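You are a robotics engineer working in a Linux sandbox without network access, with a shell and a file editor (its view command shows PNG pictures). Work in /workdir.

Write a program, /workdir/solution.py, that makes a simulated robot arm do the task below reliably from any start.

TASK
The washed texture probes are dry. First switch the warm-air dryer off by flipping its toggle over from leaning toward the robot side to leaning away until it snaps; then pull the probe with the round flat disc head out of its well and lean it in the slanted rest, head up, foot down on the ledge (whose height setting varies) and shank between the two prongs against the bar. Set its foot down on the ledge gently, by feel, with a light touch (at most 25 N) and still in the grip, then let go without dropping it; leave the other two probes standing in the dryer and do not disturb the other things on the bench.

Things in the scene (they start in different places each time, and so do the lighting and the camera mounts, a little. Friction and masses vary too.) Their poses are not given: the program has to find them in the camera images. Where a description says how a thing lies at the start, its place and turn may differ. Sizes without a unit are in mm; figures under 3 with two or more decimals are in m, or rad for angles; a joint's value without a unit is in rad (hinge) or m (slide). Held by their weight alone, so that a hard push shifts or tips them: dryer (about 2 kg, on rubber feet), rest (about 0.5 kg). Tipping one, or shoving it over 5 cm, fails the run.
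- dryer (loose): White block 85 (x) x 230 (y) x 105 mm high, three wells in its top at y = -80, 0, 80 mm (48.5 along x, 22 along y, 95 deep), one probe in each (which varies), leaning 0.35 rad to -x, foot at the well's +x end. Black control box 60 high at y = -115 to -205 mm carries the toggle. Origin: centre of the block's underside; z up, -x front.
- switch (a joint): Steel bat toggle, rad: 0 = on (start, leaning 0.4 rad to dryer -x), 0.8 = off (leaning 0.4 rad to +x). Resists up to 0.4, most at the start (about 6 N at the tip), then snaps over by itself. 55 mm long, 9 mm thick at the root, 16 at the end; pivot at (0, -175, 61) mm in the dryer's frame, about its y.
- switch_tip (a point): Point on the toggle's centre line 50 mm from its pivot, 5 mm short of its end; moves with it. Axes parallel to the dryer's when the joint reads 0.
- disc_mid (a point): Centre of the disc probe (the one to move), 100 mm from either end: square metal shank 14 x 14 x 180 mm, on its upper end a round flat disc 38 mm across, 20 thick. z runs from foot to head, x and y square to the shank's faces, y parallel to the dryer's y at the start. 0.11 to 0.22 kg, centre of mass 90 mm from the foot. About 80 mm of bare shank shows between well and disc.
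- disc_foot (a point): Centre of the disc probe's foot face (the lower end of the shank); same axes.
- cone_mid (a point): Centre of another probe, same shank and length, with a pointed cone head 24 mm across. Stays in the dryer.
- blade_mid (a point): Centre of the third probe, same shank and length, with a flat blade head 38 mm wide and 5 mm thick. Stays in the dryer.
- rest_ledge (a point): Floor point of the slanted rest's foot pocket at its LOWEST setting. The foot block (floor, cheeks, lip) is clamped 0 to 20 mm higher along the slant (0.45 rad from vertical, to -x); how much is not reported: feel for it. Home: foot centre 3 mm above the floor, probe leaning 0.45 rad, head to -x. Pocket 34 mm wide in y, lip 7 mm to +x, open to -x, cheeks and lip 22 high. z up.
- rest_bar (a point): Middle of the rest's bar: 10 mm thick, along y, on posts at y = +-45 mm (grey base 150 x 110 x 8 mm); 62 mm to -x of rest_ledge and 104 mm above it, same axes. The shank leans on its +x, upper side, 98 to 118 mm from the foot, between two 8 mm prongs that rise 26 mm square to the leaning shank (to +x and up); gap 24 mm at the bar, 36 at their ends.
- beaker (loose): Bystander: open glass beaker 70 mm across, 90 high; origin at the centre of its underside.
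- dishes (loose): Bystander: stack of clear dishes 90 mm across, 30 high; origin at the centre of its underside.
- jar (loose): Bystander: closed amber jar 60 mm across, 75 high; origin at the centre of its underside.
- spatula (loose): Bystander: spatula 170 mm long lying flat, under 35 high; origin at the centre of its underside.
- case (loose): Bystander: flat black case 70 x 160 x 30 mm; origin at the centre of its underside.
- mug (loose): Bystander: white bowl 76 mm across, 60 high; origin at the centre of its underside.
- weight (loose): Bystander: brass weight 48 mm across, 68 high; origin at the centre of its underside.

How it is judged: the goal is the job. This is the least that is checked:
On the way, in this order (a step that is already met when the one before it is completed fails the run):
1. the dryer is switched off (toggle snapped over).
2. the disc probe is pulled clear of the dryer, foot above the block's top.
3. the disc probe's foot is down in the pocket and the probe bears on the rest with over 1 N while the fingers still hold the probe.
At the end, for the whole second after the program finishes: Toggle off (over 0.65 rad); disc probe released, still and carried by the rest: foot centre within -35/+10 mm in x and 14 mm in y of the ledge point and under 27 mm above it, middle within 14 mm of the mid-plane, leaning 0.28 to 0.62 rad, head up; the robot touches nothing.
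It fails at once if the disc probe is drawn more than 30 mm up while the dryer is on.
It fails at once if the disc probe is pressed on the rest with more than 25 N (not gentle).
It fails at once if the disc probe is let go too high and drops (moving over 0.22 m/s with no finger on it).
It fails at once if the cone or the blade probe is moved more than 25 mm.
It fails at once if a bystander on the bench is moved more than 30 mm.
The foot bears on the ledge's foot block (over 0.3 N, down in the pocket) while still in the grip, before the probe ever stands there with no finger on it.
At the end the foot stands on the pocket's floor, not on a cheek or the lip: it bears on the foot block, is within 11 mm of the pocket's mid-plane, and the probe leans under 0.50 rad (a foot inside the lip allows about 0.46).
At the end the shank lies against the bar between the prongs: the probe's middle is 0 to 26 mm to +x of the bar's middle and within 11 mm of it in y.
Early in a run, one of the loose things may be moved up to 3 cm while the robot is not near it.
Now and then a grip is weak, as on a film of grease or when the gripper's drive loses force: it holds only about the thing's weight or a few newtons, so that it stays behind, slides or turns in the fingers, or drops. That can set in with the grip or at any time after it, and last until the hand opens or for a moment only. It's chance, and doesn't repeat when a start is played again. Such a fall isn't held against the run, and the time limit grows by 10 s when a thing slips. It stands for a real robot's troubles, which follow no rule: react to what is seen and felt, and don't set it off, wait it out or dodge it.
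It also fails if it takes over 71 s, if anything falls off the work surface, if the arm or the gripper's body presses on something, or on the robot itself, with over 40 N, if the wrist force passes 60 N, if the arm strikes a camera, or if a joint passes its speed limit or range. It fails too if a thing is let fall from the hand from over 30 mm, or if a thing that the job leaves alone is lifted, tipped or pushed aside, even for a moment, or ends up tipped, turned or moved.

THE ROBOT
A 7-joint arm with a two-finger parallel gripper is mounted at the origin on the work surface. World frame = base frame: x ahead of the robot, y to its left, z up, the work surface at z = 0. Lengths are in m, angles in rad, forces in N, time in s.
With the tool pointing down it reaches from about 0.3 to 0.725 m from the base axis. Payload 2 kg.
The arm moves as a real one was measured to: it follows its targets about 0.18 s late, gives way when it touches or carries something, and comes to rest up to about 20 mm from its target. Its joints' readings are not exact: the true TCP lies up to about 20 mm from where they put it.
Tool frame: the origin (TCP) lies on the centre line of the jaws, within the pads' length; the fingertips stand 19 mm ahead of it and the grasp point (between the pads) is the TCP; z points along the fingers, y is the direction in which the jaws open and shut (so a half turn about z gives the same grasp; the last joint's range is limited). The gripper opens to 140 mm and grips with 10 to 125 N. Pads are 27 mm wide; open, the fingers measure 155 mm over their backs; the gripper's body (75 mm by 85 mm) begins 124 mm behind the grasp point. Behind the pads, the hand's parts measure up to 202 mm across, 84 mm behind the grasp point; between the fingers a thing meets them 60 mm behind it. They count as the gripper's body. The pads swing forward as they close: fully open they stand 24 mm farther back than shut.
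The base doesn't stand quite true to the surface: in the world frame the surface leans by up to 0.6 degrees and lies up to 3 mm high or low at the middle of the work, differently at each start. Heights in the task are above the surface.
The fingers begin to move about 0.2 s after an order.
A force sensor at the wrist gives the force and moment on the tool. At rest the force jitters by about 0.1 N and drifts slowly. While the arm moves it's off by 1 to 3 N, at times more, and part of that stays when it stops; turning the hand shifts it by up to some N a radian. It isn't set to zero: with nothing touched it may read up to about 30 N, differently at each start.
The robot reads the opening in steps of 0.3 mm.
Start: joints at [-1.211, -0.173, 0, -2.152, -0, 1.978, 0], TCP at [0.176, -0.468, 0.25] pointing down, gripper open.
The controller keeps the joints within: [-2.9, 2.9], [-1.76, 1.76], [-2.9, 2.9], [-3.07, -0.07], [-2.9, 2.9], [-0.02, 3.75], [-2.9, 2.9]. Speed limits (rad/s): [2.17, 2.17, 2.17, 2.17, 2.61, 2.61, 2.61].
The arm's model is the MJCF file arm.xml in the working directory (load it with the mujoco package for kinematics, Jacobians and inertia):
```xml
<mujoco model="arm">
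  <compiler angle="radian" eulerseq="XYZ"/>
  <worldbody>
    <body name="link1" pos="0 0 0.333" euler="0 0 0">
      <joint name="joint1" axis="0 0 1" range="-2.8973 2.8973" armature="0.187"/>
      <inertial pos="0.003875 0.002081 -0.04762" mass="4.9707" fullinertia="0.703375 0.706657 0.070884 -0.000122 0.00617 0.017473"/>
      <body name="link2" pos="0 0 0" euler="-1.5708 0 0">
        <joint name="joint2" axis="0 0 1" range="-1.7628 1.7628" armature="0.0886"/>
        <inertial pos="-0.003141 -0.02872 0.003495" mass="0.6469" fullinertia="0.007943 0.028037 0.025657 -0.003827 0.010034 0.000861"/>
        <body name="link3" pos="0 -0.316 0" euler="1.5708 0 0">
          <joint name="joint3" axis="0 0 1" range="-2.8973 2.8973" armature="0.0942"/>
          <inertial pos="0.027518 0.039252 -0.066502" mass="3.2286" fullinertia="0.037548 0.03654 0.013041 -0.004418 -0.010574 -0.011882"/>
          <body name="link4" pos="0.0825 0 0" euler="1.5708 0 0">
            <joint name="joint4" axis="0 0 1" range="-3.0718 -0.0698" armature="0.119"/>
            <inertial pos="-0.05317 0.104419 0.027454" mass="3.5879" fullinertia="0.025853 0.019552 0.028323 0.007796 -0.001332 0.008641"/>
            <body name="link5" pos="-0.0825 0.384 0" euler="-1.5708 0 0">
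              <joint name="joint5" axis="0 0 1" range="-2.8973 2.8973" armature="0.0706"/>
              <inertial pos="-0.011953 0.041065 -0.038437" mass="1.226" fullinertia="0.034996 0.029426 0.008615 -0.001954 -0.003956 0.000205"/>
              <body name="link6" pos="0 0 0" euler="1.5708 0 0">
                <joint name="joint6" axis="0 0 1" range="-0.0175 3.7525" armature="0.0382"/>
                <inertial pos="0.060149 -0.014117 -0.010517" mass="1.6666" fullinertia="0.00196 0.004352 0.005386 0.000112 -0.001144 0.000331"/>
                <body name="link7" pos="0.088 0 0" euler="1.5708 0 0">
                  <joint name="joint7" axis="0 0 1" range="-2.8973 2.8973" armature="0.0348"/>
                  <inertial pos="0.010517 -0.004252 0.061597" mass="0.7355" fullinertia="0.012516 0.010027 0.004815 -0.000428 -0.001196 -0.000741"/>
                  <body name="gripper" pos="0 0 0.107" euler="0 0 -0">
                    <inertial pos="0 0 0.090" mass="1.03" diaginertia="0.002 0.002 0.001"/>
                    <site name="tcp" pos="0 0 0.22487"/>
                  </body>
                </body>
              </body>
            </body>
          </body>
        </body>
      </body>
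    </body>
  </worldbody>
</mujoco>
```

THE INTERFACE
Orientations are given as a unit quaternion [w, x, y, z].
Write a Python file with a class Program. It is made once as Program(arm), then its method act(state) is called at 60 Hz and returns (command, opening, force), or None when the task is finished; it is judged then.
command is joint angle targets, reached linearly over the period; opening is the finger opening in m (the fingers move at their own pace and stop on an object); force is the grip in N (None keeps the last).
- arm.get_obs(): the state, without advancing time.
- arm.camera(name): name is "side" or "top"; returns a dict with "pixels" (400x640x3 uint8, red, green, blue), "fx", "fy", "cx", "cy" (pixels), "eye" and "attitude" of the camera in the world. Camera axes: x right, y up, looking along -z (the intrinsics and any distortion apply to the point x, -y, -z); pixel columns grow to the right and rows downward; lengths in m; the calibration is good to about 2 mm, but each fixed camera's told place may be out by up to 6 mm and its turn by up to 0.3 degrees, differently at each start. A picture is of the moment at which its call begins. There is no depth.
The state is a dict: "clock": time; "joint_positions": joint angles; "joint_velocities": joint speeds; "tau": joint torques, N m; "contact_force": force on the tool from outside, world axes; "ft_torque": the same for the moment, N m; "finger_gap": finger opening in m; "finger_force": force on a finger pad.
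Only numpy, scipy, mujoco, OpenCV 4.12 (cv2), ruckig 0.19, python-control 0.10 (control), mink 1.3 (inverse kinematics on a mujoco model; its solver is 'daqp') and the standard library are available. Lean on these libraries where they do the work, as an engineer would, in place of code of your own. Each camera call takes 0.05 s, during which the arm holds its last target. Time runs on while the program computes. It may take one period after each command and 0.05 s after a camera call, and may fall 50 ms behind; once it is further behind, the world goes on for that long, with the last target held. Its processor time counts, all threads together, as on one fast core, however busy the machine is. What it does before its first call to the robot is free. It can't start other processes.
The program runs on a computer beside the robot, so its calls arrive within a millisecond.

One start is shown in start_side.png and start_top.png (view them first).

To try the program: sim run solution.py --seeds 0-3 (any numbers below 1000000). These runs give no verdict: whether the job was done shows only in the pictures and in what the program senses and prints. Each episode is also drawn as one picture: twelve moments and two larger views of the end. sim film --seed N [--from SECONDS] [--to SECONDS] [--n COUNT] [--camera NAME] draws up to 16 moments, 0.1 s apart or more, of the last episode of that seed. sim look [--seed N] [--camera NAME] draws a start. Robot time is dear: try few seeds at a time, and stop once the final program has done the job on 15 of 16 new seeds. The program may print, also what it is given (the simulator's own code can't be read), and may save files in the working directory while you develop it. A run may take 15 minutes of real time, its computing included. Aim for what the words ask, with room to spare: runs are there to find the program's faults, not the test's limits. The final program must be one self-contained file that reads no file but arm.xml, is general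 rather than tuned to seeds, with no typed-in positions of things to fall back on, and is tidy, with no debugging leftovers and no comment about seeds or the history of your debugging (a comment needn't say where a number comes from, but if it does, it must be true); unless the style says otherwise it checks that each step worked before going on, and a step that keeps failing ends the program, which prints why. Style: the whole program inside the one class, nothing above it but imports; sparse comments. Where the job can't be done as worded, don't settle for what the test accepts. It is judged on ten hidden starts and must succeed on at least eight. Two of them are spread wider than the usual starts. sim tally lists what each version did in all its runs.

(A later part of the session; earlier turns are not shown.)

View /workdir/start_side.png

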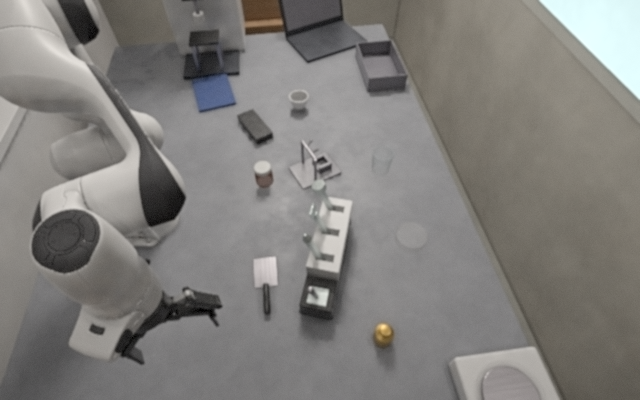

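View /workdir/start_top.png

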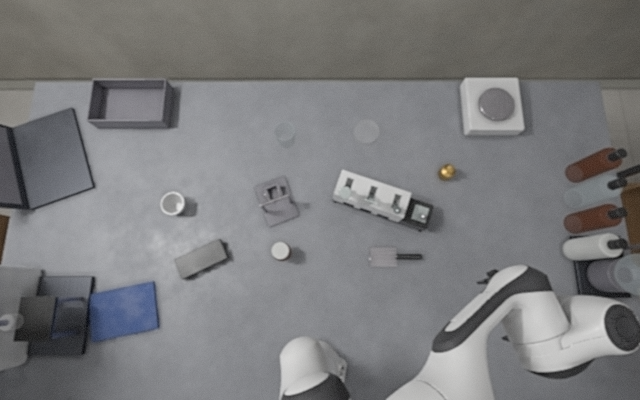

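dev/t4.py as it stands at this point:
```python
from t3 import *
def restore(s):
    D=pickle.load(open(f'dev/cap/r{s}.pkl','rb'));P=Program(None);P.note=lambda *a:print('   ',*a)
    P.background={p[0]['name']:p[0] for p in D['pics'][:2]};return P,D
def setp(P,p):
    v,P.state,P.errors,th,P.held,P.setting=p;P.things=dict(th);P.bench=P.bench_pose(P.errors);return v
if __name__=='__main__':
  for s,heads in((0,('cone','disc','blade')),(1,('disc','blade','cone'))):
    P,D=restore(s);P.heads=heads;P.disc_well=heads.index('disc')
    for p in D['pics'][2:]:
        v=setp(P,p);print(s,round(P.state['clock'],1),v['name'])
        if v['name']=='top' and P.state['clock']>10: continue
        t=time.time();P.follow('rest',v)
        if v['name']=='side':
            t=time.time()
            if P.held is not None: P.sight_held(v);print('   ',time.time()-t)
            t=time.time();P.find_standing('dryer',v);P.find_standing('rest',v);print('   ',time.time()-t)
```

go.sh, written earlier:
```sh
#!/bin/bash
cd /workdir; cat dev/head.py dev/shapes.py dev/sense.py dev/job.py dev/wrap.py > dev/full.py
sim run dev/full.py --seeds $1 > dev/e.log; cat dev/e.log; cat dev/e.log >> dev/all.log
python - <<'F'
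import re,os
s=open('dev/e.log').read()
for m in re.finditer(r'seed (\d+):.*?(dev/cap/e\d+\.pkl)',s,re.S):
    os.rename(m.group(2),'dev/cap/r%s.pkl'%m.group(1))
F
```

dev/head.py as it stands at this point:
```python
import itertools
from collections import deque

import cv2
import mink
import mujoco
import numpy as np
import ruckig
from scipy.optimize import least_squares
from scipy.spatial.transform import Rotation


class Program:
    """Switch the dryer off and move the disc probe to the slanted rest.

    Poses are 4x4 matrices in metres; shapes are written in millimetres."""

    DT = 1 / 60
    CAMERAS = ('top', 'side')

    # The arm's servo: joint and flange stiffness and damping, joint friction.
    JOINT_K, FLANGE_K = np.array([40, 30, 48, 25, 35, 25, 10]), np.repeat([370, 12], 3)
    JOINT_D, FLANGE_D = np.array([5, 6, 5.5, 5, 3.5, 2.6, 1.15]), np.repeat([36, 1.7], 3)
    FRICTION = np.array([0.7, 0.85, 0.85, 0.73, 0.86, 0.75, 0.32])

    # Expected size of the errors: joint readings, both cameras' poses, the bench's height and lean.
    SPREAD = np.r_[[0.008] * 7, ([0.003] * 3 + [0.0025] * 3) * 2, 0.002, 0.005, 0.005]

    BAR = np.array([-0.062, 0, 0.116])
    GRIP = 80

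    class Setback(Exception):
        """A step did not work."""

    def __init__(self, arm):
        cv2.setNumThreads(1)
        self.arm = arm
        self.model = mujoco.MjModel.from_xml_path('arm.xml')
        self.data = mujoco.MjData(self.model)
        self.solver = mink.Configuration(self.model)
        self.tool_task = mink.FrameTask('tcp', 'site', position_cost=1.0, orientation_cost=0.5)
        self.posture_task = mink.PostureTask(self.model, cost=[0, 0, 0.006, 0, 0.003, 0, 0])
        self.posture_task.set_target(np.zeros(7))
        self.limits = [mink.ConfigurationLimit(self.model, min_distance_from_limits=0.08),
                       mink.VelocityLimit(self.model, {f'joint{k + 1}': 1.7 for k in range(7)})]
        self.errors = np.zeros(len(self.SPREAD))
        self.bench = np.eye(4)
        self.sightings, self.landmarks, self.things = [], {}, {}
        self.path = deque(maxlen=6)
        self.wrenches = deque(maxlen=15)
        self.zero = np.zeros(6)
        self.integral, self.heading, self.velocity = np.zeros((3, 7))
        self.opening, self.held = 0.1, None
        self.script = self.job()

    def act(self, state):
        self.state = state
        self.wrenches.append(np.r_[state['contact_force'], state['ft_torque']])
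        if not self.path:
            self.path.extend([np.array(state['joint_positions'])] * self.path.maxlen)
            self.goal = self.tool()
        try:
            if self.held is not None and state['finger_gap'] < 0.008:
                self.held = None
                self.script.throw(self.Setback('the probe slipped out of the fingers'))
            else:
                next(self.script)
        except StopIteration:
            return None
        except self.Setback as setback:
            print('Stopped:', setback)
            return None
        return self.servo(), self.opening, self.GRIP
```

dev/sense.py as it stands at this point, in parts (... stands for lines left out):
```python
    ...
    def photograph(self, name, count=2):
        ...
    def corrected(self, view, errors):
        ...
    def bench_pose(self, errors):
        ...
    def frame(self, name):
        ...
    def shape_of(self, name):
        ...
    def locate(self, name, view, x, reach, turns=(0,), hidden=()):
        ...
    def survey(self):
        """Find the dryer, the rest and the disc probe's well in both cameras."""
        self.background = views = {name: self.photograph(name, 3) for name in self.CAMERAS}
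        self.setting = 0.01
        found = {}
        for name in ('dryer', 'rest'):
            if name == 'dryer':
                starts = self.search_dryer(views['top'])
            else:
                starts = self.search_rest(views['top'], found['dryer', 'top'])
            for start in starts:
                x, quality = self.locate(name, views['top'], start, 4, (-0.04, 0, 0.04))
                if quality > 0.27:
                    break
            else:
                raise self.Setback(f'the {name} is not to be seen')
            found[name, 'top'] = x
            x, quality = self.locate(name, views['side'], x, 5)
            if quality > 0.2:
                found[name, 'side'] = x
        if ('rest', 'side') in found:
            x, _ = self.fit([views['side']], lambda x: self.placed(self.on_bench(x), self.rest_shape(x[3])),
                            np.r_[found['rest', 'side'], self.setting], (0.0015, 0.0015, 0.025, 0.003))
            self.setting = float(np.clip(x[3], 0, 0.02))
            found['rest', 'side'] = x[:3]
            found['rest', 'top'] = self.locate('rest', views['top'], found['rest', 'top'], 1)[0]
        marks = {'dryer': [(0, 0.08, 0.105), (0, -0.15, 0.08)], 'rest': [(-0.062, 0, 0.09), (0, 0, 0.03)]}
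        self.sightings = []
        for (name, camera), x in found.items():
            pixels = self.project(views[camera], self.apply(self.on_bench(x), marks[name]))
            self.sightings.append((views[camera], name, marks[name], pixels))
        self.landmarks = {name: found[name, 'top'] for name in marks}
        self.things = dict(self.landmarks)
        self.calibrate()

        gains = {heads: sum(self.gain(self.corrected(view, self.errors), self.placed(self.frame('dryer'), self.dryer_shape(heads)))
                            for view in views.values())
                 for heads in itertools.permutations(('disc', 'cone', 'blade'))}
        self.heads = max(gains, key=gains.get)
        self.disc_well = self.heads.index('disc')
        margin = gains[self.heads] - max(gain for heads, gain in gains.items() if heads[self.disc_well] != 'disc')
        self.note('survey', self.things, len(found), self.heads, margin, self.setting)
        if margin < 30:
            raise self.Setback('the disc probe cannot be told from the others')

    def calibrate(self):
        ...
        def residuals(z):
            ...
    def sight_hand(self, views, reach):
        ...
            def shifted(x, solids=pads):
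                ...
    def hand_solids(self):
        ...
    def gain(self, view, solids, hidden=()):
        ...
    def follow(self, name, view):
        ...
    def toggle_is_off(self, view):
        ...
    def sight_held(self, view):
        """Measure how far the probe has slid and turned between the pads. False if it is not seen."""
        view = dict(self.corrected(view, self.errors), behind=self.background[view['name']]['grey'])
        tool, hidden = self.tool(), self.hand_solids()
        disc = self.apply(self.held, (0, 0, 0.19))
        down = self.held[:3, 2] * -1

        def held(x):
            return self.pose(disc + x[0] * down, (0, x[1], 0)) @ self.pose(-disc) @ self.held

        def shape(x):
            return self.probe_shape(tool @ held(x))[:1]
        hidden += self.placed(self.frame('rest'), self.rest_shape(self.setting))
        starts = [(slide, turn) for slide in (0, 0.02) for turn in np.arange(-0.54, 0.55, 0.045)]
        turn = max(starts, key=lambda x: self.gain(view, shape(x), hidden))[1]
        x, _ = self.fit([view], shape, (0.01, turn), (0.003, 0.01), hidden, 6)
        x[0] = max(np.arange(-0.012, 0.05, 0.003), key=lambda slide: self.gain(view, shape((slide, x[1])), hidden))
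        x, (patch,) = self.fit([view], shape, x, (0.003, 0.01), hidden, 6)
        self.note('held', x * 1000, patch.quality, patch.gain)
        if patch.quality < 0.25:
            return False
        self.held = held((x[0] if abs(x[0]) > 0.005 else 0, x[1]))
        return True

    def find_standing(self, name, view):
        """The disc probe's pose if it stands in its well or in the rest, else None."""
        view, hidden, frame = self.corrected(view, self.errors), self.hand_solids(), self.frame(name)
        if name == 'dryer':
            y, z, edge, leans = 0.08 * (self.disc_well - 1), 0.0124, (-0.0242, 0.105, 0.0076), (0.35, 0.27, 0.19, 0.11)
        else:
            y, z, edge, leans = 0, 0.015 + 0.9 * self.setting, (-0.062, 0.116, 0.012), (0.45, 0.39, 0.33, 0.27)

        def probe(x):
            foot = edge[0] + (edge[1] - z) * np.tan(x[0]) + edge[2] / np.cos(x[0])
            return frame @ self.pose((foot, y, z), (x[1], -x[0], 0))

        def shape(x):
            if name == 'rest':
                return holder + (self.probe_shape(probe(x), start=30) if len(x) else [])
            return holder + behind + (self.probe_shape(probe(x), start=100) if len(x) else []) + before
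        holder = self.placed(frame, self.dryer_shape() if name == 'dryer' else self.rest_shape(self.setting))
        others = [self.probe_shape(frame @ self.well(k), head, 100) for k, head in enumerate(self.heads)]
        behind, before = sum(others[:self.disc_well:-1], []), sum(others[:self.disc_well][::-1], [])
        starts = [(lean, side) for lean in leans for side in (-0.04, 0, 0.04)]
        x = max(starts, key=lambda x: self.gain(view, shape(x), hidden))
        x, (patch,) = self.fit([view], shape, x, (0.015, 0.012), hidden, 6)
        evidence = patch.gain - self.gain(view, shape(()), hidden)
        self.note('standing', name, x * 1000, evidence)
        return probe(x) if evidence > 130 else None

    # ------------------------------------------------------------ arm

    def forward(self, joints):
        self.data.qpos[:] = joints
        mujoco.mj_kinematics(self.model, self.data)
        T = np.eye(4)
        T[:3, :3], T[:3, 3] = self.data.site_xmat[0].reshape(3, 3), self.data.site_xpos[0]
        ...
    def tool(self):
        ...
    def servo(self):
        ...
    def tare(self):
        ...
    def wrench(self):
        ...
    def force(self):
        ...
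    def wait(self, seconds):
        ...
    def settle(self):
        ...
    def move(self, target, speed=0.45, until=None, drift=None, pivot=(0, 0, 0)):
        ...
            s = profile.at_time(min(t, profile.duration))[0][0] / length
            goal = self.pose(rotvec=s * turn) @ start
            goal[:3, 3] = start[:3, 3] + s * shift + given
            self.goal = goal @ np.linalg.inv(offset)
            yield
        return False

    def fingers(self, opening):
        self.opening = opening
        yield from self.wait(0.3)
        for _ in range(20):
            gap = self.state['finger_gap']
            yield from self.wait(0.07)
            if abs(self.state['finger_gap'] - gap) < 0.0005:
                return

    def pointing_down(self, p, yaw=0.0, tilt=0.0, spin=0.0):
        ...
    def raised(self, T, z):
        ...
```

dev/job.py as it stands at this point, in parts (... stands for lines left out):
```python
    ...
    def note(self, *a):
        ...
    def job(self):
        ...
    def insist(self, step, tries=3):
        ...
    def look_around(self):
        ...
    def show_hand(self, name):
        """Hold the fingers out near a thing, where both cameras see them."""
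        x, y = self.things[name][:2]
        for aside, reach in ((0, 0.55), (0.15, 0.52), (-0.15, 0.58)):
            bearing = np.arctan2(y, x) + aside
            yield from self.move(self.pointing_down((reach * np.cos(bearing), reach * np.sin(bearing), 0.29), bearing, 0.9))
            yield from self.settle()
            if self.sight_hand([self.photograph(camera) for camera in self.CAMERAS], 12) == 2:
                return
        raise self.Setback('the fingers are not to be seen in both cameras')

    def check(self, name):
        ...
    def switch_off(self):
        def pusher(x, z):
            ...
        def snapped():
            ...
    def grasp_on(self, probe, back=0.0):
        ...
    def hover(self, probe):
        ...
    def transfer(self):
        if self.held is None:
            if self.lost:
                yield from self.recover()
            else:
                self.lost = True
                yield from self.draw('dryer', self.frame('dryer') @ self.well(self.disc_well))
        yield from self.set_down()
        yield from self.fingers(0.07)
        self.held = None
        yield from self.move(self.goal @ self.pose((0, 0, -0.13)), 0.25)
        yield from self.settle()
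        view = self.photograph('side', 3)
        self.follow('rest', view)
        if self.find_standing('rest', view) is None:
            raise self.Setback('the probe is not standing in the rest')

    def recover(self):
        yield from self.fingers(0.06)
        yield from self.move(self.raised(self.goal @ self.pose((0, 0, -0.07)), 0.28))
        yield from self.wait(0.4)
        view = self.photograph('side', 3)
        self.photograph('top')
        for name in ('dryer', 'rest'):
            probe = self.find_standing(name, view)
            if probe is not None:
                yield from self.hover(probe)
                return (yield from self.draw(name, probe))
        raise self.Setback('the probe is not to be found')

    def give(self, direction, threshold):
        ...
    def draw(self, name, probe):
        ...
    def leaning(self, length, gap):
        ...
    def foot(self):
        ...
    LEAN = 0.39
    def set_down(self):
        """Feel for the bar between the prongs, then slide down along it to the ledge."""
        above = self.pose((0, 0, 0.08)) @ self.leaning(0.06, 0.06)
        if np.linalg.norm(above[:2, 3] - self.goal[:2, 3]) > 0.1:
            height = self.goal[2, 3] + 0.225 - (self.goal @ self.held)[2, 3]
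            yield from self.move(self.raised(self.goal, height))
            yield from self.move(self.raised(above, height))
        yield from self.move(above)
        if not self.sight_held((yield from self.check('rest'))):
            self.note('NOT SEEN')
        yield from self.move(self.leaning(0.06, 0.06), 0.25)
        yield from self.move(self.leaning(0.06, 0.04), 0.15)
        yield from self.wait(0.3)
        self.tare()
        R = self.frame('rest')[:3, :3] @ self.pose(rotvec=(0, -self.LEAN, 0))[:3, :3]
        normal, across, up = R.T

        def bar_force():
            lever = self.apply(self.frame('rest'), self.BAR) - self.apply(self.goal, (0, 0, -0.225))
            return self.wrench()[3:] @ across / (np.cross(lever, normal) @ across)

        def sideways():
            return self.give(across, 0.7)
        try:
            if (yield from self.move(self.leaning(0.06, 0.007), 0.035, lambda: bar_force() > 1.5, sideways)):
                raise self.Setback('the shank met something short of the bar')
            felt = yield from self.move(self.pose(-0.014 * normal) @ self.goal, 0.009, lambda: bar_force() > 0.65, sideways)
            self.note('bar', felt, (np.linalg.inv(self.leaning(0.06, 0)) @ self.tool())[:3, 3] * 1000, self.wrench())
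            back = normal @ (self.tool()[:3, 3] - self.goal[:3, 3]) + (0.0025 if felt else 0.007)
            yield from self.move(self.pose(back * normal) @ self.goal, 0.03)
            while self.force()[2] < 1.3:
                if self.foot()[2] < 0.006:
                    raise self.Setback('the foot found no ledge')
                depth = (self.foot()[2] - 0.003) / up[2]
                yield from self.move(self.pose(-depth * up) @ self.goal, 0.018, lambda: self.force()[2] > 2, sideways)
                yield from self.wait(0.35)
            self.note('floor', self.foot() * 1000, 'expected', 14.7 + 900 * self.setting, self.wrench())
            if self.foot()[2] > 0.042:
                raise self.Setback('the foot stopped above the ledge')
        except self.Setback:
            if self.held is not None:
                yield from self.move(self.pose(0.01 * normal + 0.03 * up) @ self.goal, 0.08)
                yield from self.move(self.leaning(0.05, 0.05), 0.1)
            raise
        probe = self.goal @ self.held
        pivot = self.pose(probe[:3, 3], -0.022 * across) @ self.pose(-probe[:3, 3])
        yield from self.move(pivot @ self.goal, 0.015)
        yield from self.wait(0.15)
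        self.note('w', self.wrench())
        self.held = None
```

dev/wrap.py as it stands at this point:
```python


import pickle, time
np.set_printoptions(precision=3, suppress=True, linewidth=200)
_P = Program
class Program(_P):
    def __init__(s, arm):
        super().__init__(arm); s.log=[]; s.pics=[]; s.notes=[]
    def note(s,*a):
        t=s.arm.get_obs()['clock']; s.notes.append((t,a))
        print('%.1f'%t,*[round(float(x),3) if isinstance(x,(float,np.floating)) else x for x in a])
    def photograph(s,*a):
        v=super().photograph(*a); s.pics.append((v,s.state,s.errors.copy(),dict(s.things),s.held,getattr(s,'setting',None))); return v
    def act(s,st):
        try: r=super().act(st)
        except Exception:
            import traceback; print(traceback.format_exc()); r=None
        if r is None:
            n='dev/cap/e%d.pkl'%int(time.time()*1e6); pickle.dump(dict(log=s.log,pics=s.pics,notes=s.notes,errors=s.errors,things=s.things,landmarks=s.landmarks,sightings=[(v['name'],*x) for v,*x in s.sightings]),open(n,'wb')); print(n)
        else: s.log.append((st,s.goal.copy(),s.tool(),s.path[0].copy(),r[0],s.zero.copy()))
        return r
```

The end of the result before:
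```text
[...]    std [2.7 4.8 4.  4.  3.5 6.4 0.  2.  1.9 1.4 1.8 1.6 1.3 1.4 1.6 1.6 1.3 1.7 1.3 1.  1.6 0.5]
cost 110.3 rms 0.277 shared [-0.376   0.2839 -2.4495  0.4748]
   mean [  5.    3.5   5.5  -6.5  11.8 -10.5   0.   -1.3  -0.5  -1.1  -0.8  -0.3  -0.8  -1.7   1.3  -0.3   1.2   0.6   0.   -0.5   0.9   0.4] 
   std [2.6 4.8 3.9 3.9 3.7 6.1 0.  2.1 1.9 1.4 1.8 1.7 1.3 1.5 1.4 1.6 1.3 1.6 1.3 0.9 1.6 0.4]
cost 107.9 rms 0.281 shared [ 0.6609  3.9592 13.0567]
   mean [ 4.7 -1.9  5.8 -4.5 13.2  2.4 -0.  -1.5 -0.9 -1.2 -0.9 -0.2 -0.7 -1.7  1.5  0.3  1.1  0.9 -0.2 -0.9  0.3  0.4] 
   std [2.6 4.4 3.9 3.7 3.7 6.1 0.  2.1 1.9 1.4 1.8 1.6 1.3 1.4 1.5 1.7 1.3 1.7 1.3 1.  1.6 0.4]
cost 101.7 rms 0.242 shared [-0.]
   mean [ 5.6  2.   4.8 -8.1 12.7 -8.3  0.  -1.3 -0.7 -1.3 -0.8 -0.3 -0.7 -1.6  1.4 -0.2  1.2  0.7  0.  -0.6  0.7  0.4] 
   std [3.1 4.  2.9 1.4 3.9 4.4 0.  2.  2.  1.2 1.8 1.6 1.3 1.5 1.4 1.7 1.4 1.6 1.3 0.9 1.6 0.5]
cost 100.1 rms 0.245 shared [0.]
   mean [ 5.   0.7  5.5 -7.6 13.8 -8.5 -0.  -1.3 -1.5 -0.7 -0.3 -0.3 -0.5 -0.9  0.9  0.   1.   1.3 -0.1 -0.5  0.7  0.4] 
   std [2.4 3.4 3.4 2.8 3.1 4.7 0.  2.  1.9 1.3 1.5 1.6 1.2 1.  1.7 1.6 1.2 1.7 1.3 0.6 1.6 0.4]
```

```bash
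cd /workdir; python - <<'E'
s=open('dev/head.py').read()
s=s.replace("[0.008] * 7","[0.012] * 7").replace(": 1.7 for k",": 1.3 for k")
s=s.replace("self.opening, self.held = 0.1, None","self.opening, self.held, self.empty_rest = 0.1, None, None")
open('dev/head.py','w').write(s)
s=open('dev/sense.py').read()
a=s.index("    def move(");b=s.index("    def fingers(")
s=s[:a]+'''    def move(self, target, speed=0.45, until=None, drift=None):
        """Move the tool straight to the target, or around the base if it is far off.

        True if until() ended the move. drift() is a velocity by which the path gives way."""
        start, distance = self.goal, np.linalg.norm(target[:3, 3] - self.goal[:3, 3])
        swing = 0
        if np.linalg.norm(target[:2, 3] - start[:2, 3]) > 0.12:
            swing = np.arctan2(target[1, 3], target[0, 3]) - np.arctan2(start[1, 3], start[0, 3])
        end = self.pose(rotvec=(0, 0, -swing)) @ target
        turn = Rotation.from_matrix(end[:3, :3] @ start[:3, :3].T).as_rotvec()
        shift = end[:3, 3] - start[:3, 3]
        length = max(distance, 0.45 * np.linalg.norm(turn), 0.45 * abs(swing), 1e-5)
        request, profile = ruckig.InputParameter(1), ruckig.Trajectory(1)
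        request.target_position = [length]
        request.max_velocity, request.max_acceleration, request.max_jerk = [speed], [0.9], [4.0]
        ruckig.Ruckig(1).calculate(request, profile)
        given = np.zeros(3)
        for t in np.arange(self.DT, profile.duration + self.DT, self.DT):
            if until and until():
                return True
            if drift:
                given += drift() * self.DT
            s = profile.at_time(min(t, profile.duration))[0][0] / length
            goal = self.pose(rotvec=s * turn) @ start
            goal[:3, 3] = start[:3, 3] + s * shift
            self.goal = self.pose(given, (0, 0, s * swing)) @ goal
            yield
        return False

'''+s[b:]
s=s.replace("self.held = held((x[0] if abs(x[0]) > 0.005 else 0, x[1]))","self.held = held((x[0] if abs(x[0]) > 0.009 else 0, x[1]))")
a=s.index("    def find_standing(");b=s.index("    # ------------------------------------------------------------ arm")
s=s[:a]+'''    def find_standing(self, name, views):
        """The disc probe's pose if it stands in its well or in the rest, else None."""
        views, hidden, frame = [self.corrected(v, self.errors) for v in views], self.hand_solids(), self.frame(name)
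        if name == 'dryer':
            y, z, edge, leans = 0.08 * (self.disc_well - 1), 0.0124, (-0.0242, 0.105, 0.0076), (0.35, 0.27, 0.19, 0.11)
            others = [self.probe_shape(frame @ self.well(k), head, 100) for k, head in enumerate(self.heads)]
            far = self.placed(frame, self.dryer_shape()) + sum(others[:self.disc_well:-1], [])
            near = sum(others[:self.disc_well][::-1], [])
        else:
            y, z, edge, leans = 0, 0.015 + 0.9 * self.setting, (-0.062, 0.116, 0.012), (0.45, 0.39, 0.33, 0.27)
            far, near = [], []
            views = [dict(view, behind=self.empty_rest[view['name']]['grey']) for view in views]

        def probe(x):
            foot = edge[0] + (edge[1] - z) * np.tan(x[0]) + edge[2] / np.cos(x[0])
            return frame @ self.pose((foot, y, z), (x[1], -x[0], 0))

        def shape(x):
            return far + self.probe_shape(probe(x), start=100 if name == 'dryer' else 60) + near

        def gain(solids):
            return sum(self.gain(view, solids, hidden) for view in views) if solids else 0
        x = max(itertools.product(leans, (-0.04, 0, 0.04)), key=lambda x: gain(shape(x)))
        x, _ = self.fit(views, shape, x, (0.015, 0.012), hidden, 6)
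        evidence = gain(shape(x)) - gain(far + near)
        self.note('standing', name, x * 1000, evidence)
        return probe(x) if evidence > 130 and 0.05 < x[0] < 0.52 and abs(x[1]) < 0.1 else None

'''+s[b:]
s=s.replace("        self.setting = 0.01\n","        self.empty_rest, self.setting = dict(views), 0.01\n")
open('dev/sense.py','w').write(s)
s=open('dev/job.py').read()
s=s.replace("((0, 0.55), (0.15, 0.52), (-0.15, 0.58))","((0, 0.58), (0.15, 0.56), (-0.15, 0.6))")
s=s.replace("self.find_standing('rest', view)","self.find_standing('rest', [view])").replace("self.find_standing(name, view)","self.find_standing(name, [view])")
s=s.replace('''        if not self.sight_held((yield from self.check('rest'))):
''','''        view = self.empty_rest['side'] = yield from self.check('rest')
        if not self.sight_held(view):
''')
s=s.replace("self.leaning(0.06, 0.007), 0.035","self.leaning(0.06, 0.005), 0.035").replace("else 0.007)","else 0.008)")
s=s.replace('''            self.note('floor',''','''            yield from self.move(self.pose(-0.004 * up) @ self.goal, 0.008, lambda: self.force()[2] > 3.2)
            self.note('floor',''')
open('dev/job.py','w').write(s)
E
cat > dev/t7.py <<'E'
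from t4 import *
for s in range(2,8):
    P,D=restore(s);sv=[n for t,n in D['notes'] if n[0]=='survey'][0];P.heads=sv[3];P.disc_well=P.heads.index('disc');P.empty_rest=dict(P.background)
    for p in D['pics'][2:]:
        v=setp(P,p)
        if v['name']=='top' or P.state['clock']<15:continue
        print(s,round(P.state['clock'],1),end='');N=[];P.note=lambda *a:N.append(a)
        P.find_standing('dryer',[v]);P.find_standing('rest',[v]);print([(n[1],n[2].round(),round(n[3])) for n in N])
        if P.held is not None:P.empty_rest['side']=v
E
OMP_NUM_THREADS=1 python dev/t7.py;  dev/go.sh 8-15 | grep -v -e calib -e 'hand ' -e 'follow dryer' -e pkl -e printed| cut -c1-170
```

```text
2 17.1[('dryer', array([358.,  -0.]), 469), ('rest', array([450., -40.]), 0)]
2 24.6[('dryer', array([203., -95.]), -97), ('rest', array([265.,  21.]), 128)]
2 35.6[('dryer', array([ 215., -104.]), -97), ('rest', array([455., -18.]), 490)]
3 19.5[('dryer', array([293.,  65.]), 315), ('rest', array([290., -21.]), 50)]
3 27.4[('dryer', array([92., 31.]), -113), ('rest', array([279., -55.]), 63)]
3 37.7[('dryer', array([91., 29.]), -118), ('rest', array([430., -21.]), 490)]
4 16.9[('dryer', array([342., -28.]), 366), ('rest', array([450., -40.]), 0)]
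4 24.4[('dryer', array([101., -79.]), -3), ('rest', array([461.,  54.]), -12)]
4 35.7[('dryer', array([ 85., -78.]), 11), ('rest', array([459.,  -4.]), 470)]
5 17.2[('dryer', array([353.,  12.]), 436), ('rest', array([450., -40.]), 0)]
5 24.7[('dryer', array([ 288., -101.]), 45), ('rest', array([445.,  13.]), 61)]
5 35.0[('dryer', array([209., -84.]), -19), ('rest', array([437., -23.]), 759)]
6 17.8[('dryer', array([367.,   3.]), 523), ('rest', array([351., -76.]), -48)]
6 25.5[('dryer', array([  98., -126.]), 103), ('rest', array([349., -62.]), 5)]
6 36.6[('dryer', array([  82., -122.]), 137), ('rest', array([494., -44.]), 410)]
6 38.4[('dryer', array([  90., -115.]), 94), ('rest', array([490., -39.]), 425)]
6 45.1[('dryer', array([  95., -123.]), 103), ('rest', array([206., -21.]), -260)]
6 56.3[('dryer', array([  77., -123.]), 128), ('rest', array([493., -43.]), 434)]
7 18.6[('dryer', array([363.,  -6.]), 226), ('rest', array([500., 172.]), 202)]
7 25.8[('dryer', array([240.,  97.]), -17), ('rest', array([508., 183.]), 213)]
7 36.4[('dryer', array([288.,  92.]), -28), ('rest', array([467., -23.]), 322)]
seed 8: ran (71.7 s, 1.73 s of it while the program computed)
  peaks (forces smoothed over 0.04 s; joint_speed as a share of its limit): {'wrist_N': 11.02, 'joint_speed': 0.51}
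    1.0 survey {'dryer': array([ 0.552, -0.158, -0.271]), 'rest': array([0.512, 0.251, 0.445])} 4 ('blade', 'disc', 'cone') 253.342 0.004
    13.2 peak 9.912
    17.7 toggle 54.758
    20.1 gap 0.036 [-1.213 -0.159  1.516] 78.242
    25.2 follow rest side [ 15.522   1.323 -18.106] 0.585 1097.307 298.684
    25.3 held [44.899  9.342] 0.285 155.504
    28.7 bar True [ 1.354  0.266 -0.517] [ 0.372  0.21   0.109  0.096 -0.238 -0.007]
    Trying again at 35.0 s: the foot found no ledge
    36.5 follow rest side [0.211 0.197 2.836] 0.589 1098.1 1082.049
    36.5 held [ -0.082 -23.047] 0.273 102.451
    40.5 bar True [-2.03  -0.675 -0.687] [ 0.485  0.113 -0.161  0.101 -0.232  0.001]
    Trying again at 46.7 s: the foot found no ledge
    48.2 follow rest side [ 0.129  0.003 -1.812] 0.587 1096.864 1080.276
    48.3 held [  0.078 -19.868] 0.182 67.392
    48.3 NOT SEEN
    52.3 bar True [-2.132  0.034 -0.702] [ 0.557 -0.03   0.146  0.104 -0.239  0.001]
    Trying again at 58.5 s: the foot found no ledge
    60.0 follow rest side [0.105 0.814 7.866] 0.583 1090.461 1076.974
    60.1 held [  0.109 -23.05 ] 0.193 77.261
    60.1 NOT SEEN
    64.0 bar True [-2.154  0.13  -0.685] [ 0.787  0.231  0.104  0.107 -0.228  0.005]
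    Stopped: the foot found no ledge
seed 9: ran (37.77 s, 1.17 s of it while the program computed)
  peaks (forces smoothed over 0.04 s; joint_speed as a share of its limit): {'wrist_N': 10.24, 'joint_speed': 0.49}
    1.1 survey {'dryer': array([ 0.513, -0.069,  0.191]), 'rest': array([0.664, 0.265, 0.057])} 4 ('disc', 'cone', 'blade') 730.659 0.008
    12.8 peak 9.959
    17.8 toggle 268.231
    20.2 gap 0.036 [-0.673 -0.174  1.568] 78.231
    25.5 follow rest side [18.931  7.232  6.389] 0.642 1589.69 221.124
    25.6 held [ -4.819 -13.487] 0.737 570.157
    29.6 bar True [-2.168  0.338 -0.151] [ 0.535 -0.046 -0.206 -0.001 -0.227 -0.009]
    33.4 floor [-5.711  0.979 21.142] expected 22.202 [-1.32  -0.51   3.266 -0.141 -0.068 -0.058]
    34.3 w [-2.534 -1.002  5.29  -0.28   0.076 -0.115]
    36.4 follow rest side [  0.121  -0.429 -10.739] 0.406 972.936 978.373
    36.4 standing rest [455.482  -4.382] 837.216
    Done: the dryer is off and the disc probe leans in the rest.
seed 10: ran (37.24 s, 1.31 s of it while the program computed)
  peaks (forces smoothed over 0.04 s; joint_speed as a share of its limit): {'wrist_N': 11.28, 'joint_speed': 0.54}
    1.2 survey {'dryer': array([ 0.623, -0.16 , -0.466]), 'rest': array([0.659, 0.215, 0.404])} 4 ('blade', 'disc', 'cone') 1079.298 0.004
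    13.3 peak 10.238
    17.4 toggle 227.174
    19.9 gap 0.036 [-0.876  0.116  0.846] 78.253
    24.9 follow rest side [  6.051 -20.369   2.516] 0.606 1501.37 326.464
    25.0 held [ -3.911 -10.116] 0.618 398.266
    29.0 bar True [-2.028 -0.201 -0.236] [ 0.447  0.41  -0.108  0.102 -0.202  0.002]
    32.9 floor [-5.453 -0.256 17.748] expected 18.185 [-1.587 -0.425  3.232  0.083  0.122  0.035]
    33.9 w [-1.372 -0.343  3.322  0.124  0.071  0.055]
    35.8 follow rest side [  1.609   1.016 -13.171] 0.429 1106.739 1099.465
    35.8 standing rest [436.207 -60.543] 569.764
    Done: the dryer is off and the disc probe leans in the rest.
seed 11: ran (61.08 s, 1.97 s of it while the program computed)
  peaks (forces smoothed over 0.04 s; joint_speed as a share of its limit): {'wrist_N': 10.56, 'joint_speed': 0.71}
    1.1 survey {'dryer': array([ 0.446, -0.23 , -0.324]), 'rest': array([0.626, 0.175, 0.019])} 4 ('cone', 'blade', 'disc') 455.253 0.007
    12.8 peak 10.283
    17.4 toggle 110.61
    19.8 gap 0.036 [-0.762 -0.078  1.325] 78.239
    25.0 follow rest side [-7.28  27.165 18.943] 0.614 1288.393 377.593
    25.1 held [-24.943 -83.597] 0.357 98.71
    29.1 bar True [-1.999 -0.161 -0.546] [ 0.435  0.026  0.18  -0.001 -0.205 -0.009]
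    31.3 floor [-16.105   0.703  46.362] expected 21.434 [-1.324 -0.083  3.263 -0.011 -0.136 -0.005]
    Trying again at 32.7 s: the foot stopped above the ledge
    34.0 follow rest side [-0.065 -0.202 -1.205] 0.622 1280.005 1281.411
    34.1 held [-3.277 -3.705] 0.19 44.183
    34.1 NOT SEEN
    38.1 bar True [-1.993  0.256 -0.571] [ 0.393 -0.316  0.227 -0.012 -0.213 -0.013]
    40.2 floor [-15.806   0.594  46.557] expected 21.434 [-1.188 -0.305  3.21  -0.014 -0.144 -0.013]
    Trying again at 41.6 s: the foot stopped above the ledge
    43.0 follow rest side [-0.299 -0.137  0.117] 0.617 1269.111 1272.367
    43.1 held [ -9.987 -11.65 ] 0.193 42.11
    43.1 NOT SEEN
    47.0 bar True [-1.976 -0.013 -0.585] [ 0.39  -0.099  0.093 -0.004 -0.21  -0.004]
    49.2 floor [-16.004   0.684  46.52 ] expected 21.434 [-1.242  0.055  3.406 -0.018 -0.137 -0.007]
    Trying again at 50.6 s: the foot stopped above the ledge
    52.0 follow rest side [-0.105 -0.234 -1.655] 0.619 1284.749 1284.895
    52.0 held [-1.202 -0.06 ] 0.188 42.208
    52.0 NOT SEEN
    56.0 bar True [-1.98  -0.017 -0.58 ] [ 0.957  0.083 -0.241 -0.004 -0.206 -0.007]
    58.2 floor [-15.912   0.735  46.6  ] expected 21.434 [-1.065  0.182  3.487 -0.059 -0.14  -0.028]
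    Stopped: the foot stopped above the ledge
seed 12: stopped at 71.00 s: out of time (71.0 s, 1.52 s of it while the program computed)
  peaks (forces smoothed over 0.04 s; joint_speed as a share of its limit): {'wrist_N': 11.18, 'joint_speed': 0.7}
    1.1 survey {'dryer': array([ 0.602,  0.044, -0.384]), 'rest': array([0.599, 0.351, 0.297])} 4 ('disc', 'blade', 'cone') 274.568 0.013
    13.6 peak 10.749
    18.4 toggle 51.937
    20.8 gap 0.036 [-0.842  0.162  1.198] 78.239
    25.9 follow rest side [-13.308   7.398  -8.353] 0.462 992.975 294.993
    26.0 held [  43.999 -576.367] 0.358 112.308
    31.3 bar False [-7.751  1.878 -5.062] [ 0.598 -0.375 -0.39  -0.123 -0.063 -0.169]
    Trying again at 37.5 s: the foot found no ledge
    39.4 follow rest side [0.17  0.989 0.879] 0.458 961.713 967.77
    39.5 held [ -0.825 572.872] 0.537 427.276
    44.4 bar True [-4.481  0.718 -0.05 ] [ 0.878 -0.063 -0.288  0.047 -0.249 -0.011]
    Trying again at 50.6 s: the foot found no ledge
    52.1 follow rest side [ 0.193  0.342 -9.53 ] 0.458 975.705 981.738
    52.2 held [ 2.545 27.15 ] 0.576 309.152
    56.0 bar True [-1.164  0.384 -0.334] [ 0.605  0.052 -0.107  0.052 -0.246 -0.   ]
    Trying again at 62.3 s: the foot found no ledge
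    63.8 follow rest side [  0.239  -0.191 -13.354] 0.46 982.654 987.49
    63.9 held [ 4.327 -2.843] 0.561 306.931
    67.8 bar True [-1.578  0.29  -0.378] [ 0.832  0.148 -0.025  0.031 -0.26  -0.013]
seed 13: ran (38.35 s, 1.52 s of it while the program computed)
  peaks (forces smoothed over 0.04 s; joint_speed as a share of its limit): {'wrist_N': 10.79, 'joint_speed': 0.58}
    1.2 survey {'dryer': array([ 0.587, -0.2  , -0.473]), 'rest': array([0.565, 0.346, 0.362])} 4 ('disc', 'cone', 'blade') 807.771 0.016
    13.7 peak 10.524
    18.6 toggle 184.318
    21.0 gap 0.036 [-0.892  0.157  0.723] 78.283
    26.7 follow rest side [ -6.939 -26.933   8.117] 0.506 1628.184 273.041
    26.8 held [ -3.117 -22.93 ] 0.629 482.036
    30.8 bar True [-2.829  0.332 -0.497] [ 0.813  0.034 -0.23   0.065 -0.222 -0.008]
    33.9 floor [-9.463  0.453 30.578] expected 29.085 [-1.355 -0.388  3.567 -0.068  0.031 -0.027]
    34.9 w [-2.282 -1.032  5.057 -0.192  0.091 -0.075]
    36.9 follow rest side [0.008 0.228 0.939] 0.411 1272.715 1273.482
    36.9 standing rest [448.698  -9.112] 326.189
    Done: the dryer is off and the disc probe leans in the rest.
seed 14: ran (36.83 s, 1.24 s of it while the program computed)
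  peaks (forces smoothed over 0.04 s; joint_speed as a share of its limit): {'wrist_N': 10.43, 'joint_speed': 0.46}
    1.1 survey {'dryer': array([ 0.515, -0.021,  0.148]), 'rest': array([0.643, 0.278, 0.435])} 4 ('blade', 'disc', 'cone') 456.358 0.018
    12.8 peak 9.753
    17.5 toggle 79.13
    20.0 gap 0.036 [-0.646 -0.612  1.307] 78.243
    25.1 follow rest side [20.668 -5.949  8.393] 0.596 1290.306 170.132
    25.2 held [-1.178 -4.072] 0.531 319.4
    29.2 bar True [-2.243 -0.306 -0.2  ] [ 0.548  0.091  0.052  0.094 -0.199 -0.002]
    32.4 floor [-8.538 -0.375 28.225] expected 30.535 [-1.258 -0.477  3.225  0.038 -0.045  0.007]
    33.4 w [-1.753 -0.431  4.192  0.086  0.064  0.041]
    35.4 follow rest side [  0.824   0.457 -12.647] 0.445 1043.255 1039.296
    35.4 standing rest [501.568 -26.093] 252.948
    Done: the dryer is off and the disc probe leans in the rest.
seed 15: ran (70.4 s, 1.73 s of it while the program computed)
  peaks (forces smoothed over 0.04 s; joint_speed as a share of its limit): {'wrist_N': 11.08, 'joint_speed': 0.54}
    1.1 survey {'dryer': array([ 0.641,  0.041, -0.154]), 'rest': array([0.537, 0.264, 0.432])} 4 ('cone', 'disc', 'blade') 478.901 0.017
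    13.0 peak 10.039
    17.1 toggle 43.119
    19.6 gap 0.036 [-1.058  0.18   1.577] 78.195
    24.4 follow rest side [19.72  15.046 -5.303] 0.606 1197.693 123.279
    24.5 held [46.214 33.318] 0.411 171.661
    27.9 bar True [ 0.744  0.293 -0.294] [ 0.506  0.269 -0.055  0.113 -0.225  0.007]
    Trying again at 34.2 s: the foot found no ledge
    35.6 follow rest side [-0.072  0.374  1.957] 0.602 1177.551 1171.417
    35.7 held [ -0.899 -19.592] 0.23 85.707
    35.7 NOT SEEN
    39.4 bar True [ 0.768 -0.424 -0.481] [ 0.329  0.295 -0.214  0.111 -0.234  0.002]
    Trying again at 45.7 s: the foot found no ledge
    47.1 follow rest side [-0.119  0.348  1.621] 0.604 1182.947 1190.284
    47.2 held [ -1.449 -15.489] 0.375 139.965
    51.0 bar True [-0.734  0.433 -0.52 ] [ 0.588  0.24  -0.334  0.097 -0.233 -0.001]
    Trying again at 57.3 s: the foot found no ledge
    58.8 follow rest side [-0.198 -0.139 -0.527] 0.597 1183.409 1194.83
    58.9 held [-9.68  -0.252] 0.323 124.89
    62.7 bar True [-0.747  0.157 -0.498] [ 0.639  0.262 -0.021  0.104 -0.221  0.001]
    Stopped: the foot found no ledge
seed 8 drawn, picture: /workdir/pics/film_42_8.png
seed 9 drawn, picture: /workdir/pics/film_42_9.png
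seed 10 drawn, picture: /workdir/pics/film_42_10.png
seed 11 drawn, picture: /workdir/pics/film_42_11.png
seed 12 drawn, picture: /workdir/pics/film_42_12.png
seed 13 drawn, picture: /workdir/pics/film_42_13.png
seed 14 drawn, picture: /workdir/pics/film_42_14.png
seed 15 drawn, picture: /workdir/pics/film_42_15.png
8 run
```

```bash
cd /workdir; cat > dev/t8.py <<'E'
from t4 import *
rows=[]
for s in map(int,sys.argv[1:]):
    P,D=restore(s);p=[p for p in D['pics'] if p[4] is not None and p[0]['name']=='side'][0];v=setp(P,p);T=P.tool()
    uv=P.project(v,T[:3,3]+T[:3,2]*.1);h=36;sc=4;M=np.array([[sc,0,sc*(h-uv[0])],[0,sc,sc*(h-uv[1])]])
    W=lambda g:cv2.warpAffine(g,M,(2*h*sc,)*2,flags=cv2.INTER_CUBIC)
    a=W(v['grey']);a=np.clip(a*255/np.percentile(a,99.7),0,255);b=np.clip(128+6*W(P.Patch.high_pass(v['grey']-P.background['side']['grey'])),0,255)
    f=(P.project(v,P.apply(T@P.held,(0,0,0)))-uv+h)*sc
    for im in(a,b):cv2.line(im,(int(f[0])+14,int(f[1])),(int(f[0])+30,int(f[1])),255)
    cv2.putText(a,str(s),(3,15),0,.5,255);rows.append(np.hstack([a,b]))
rows+=[rows[0]*0]*(-len(rows)%3)
cv2.imwrite('dev/b.png',np.vstack([np.hstack(rows[i:i+3]) for i in range(0,len(rows),3)]).astype(np.uint8))
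E
python dev/t8.py 8 11 12 15 9 10 13 14 3
```

View /workdir/dev/b.png

```text
Traceback (most recent call last):
  File "/workdir/dev/t8.py", line 4, in <module>
    P,D=restore(s);p=[p for p in D['pics'] if p[4] is not None and p[0]['name']=='side'][0];v=setp(P,p);T=P.tool()
        ~~~~~~~^^^
  File "/workdir/dev/t4.py", line 3, in restore
    D=pickle.load(open(f'dev/cap/r{s}.pkl','rb'));P=Program(None);P.note=lambda *a:print('   ',*a)
                  ~~~~^^^^^^^^^^^^^^^^^^^^^^^^^^
FileNotFoundError: [Errno 2] No such file or directory: 'dev/cap/r13.pkl'
```

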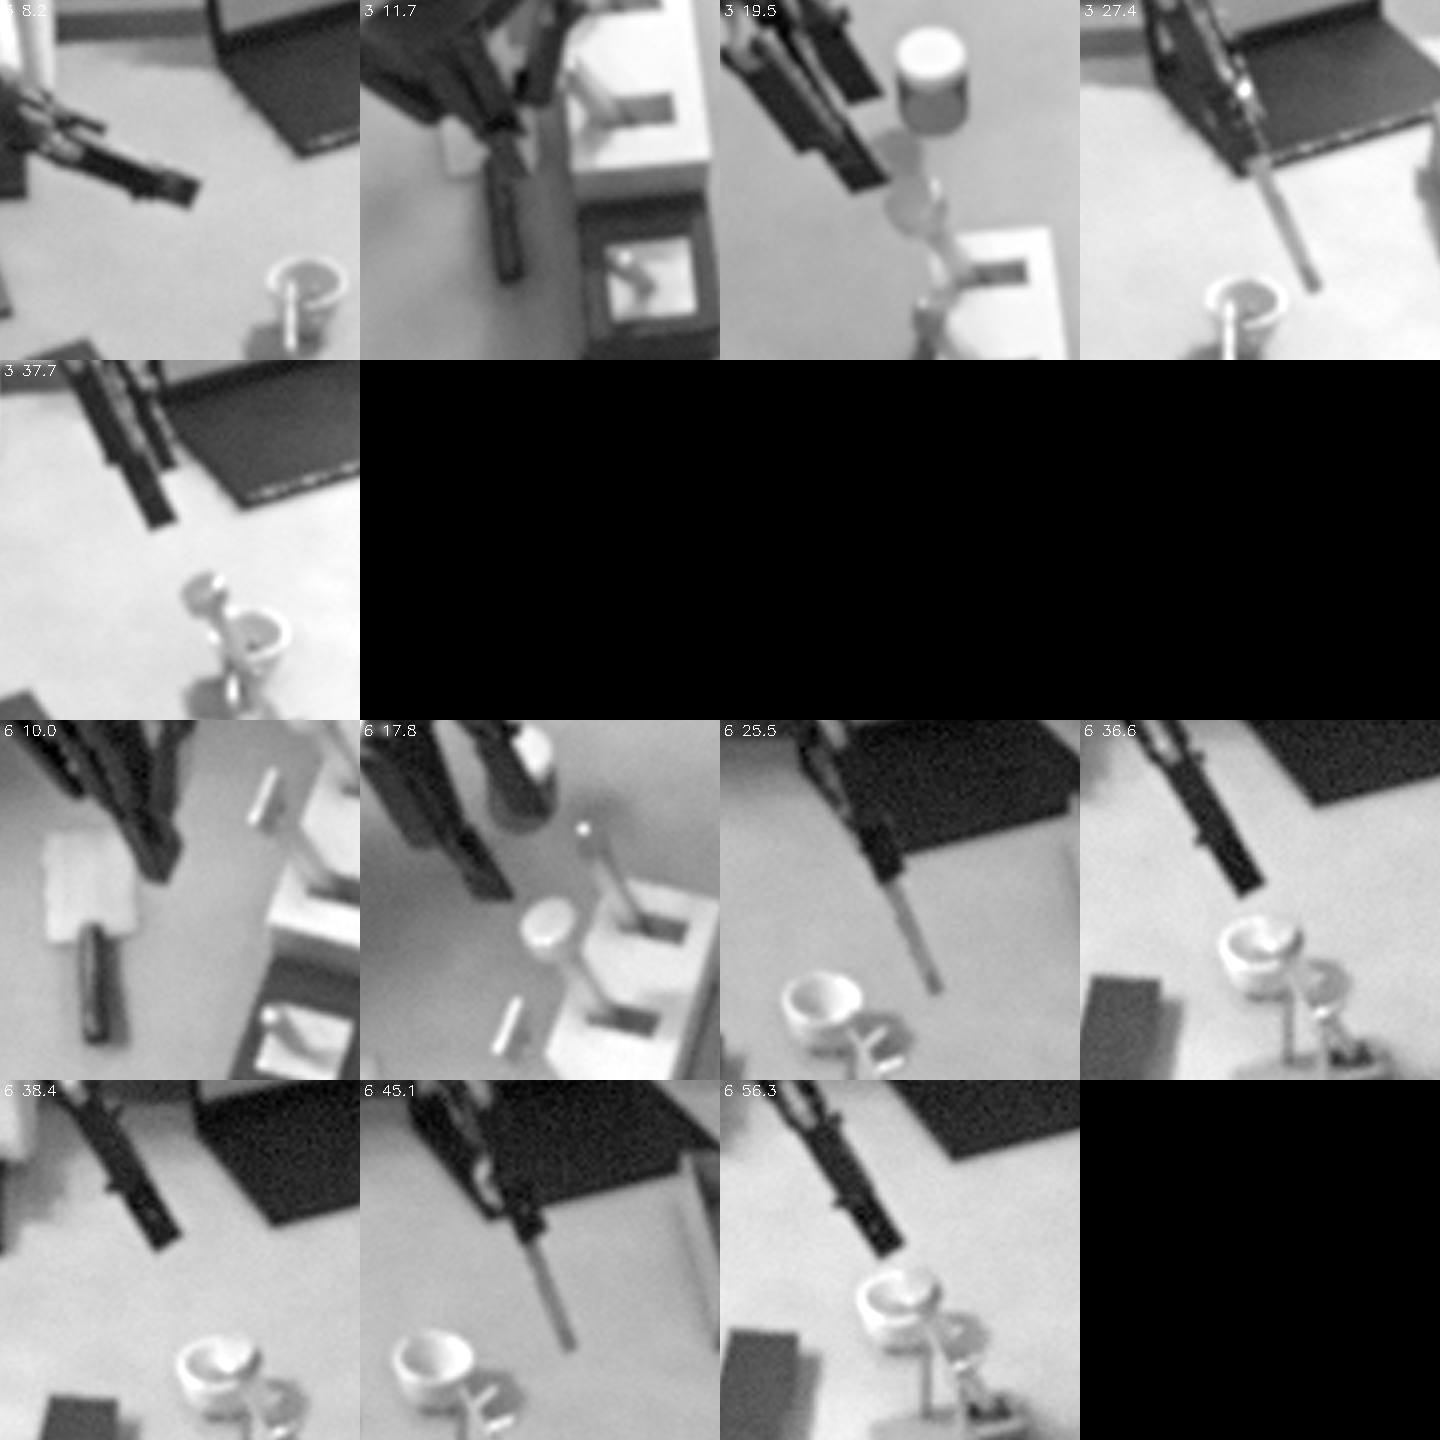

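```bash
cd /workdir; mv dev/cap/r12.pkl dev/cap/r13.pkl; sed -i "s/r'seed (\\\\d+):.\*?(dev/r'seed (\\\\d+):(?:(?!\\\\nseed ).)*?(dev/" dev/go.sh; grep finditer dev/go.sh; sed -i "s/        if r is None:/        if st['clock']>69.5 and not getattr(s,'late',0): r=None\n        if r is None:/" dev/wrap.py; python dev/t8.py 8 11 15 9 10 13 14 3 2; sim film --seed 12 --from 25 --to 40 --n 6 --camera side
```

View /workdir/dev/b.png

```text
for m in re.finditer(r'seed (\d+):(?:(?!\nseed ).)*?(dev/cap/e\d+\.pkl)',s,re.S):
picture: /workdir/pics/part_0_12.png
```

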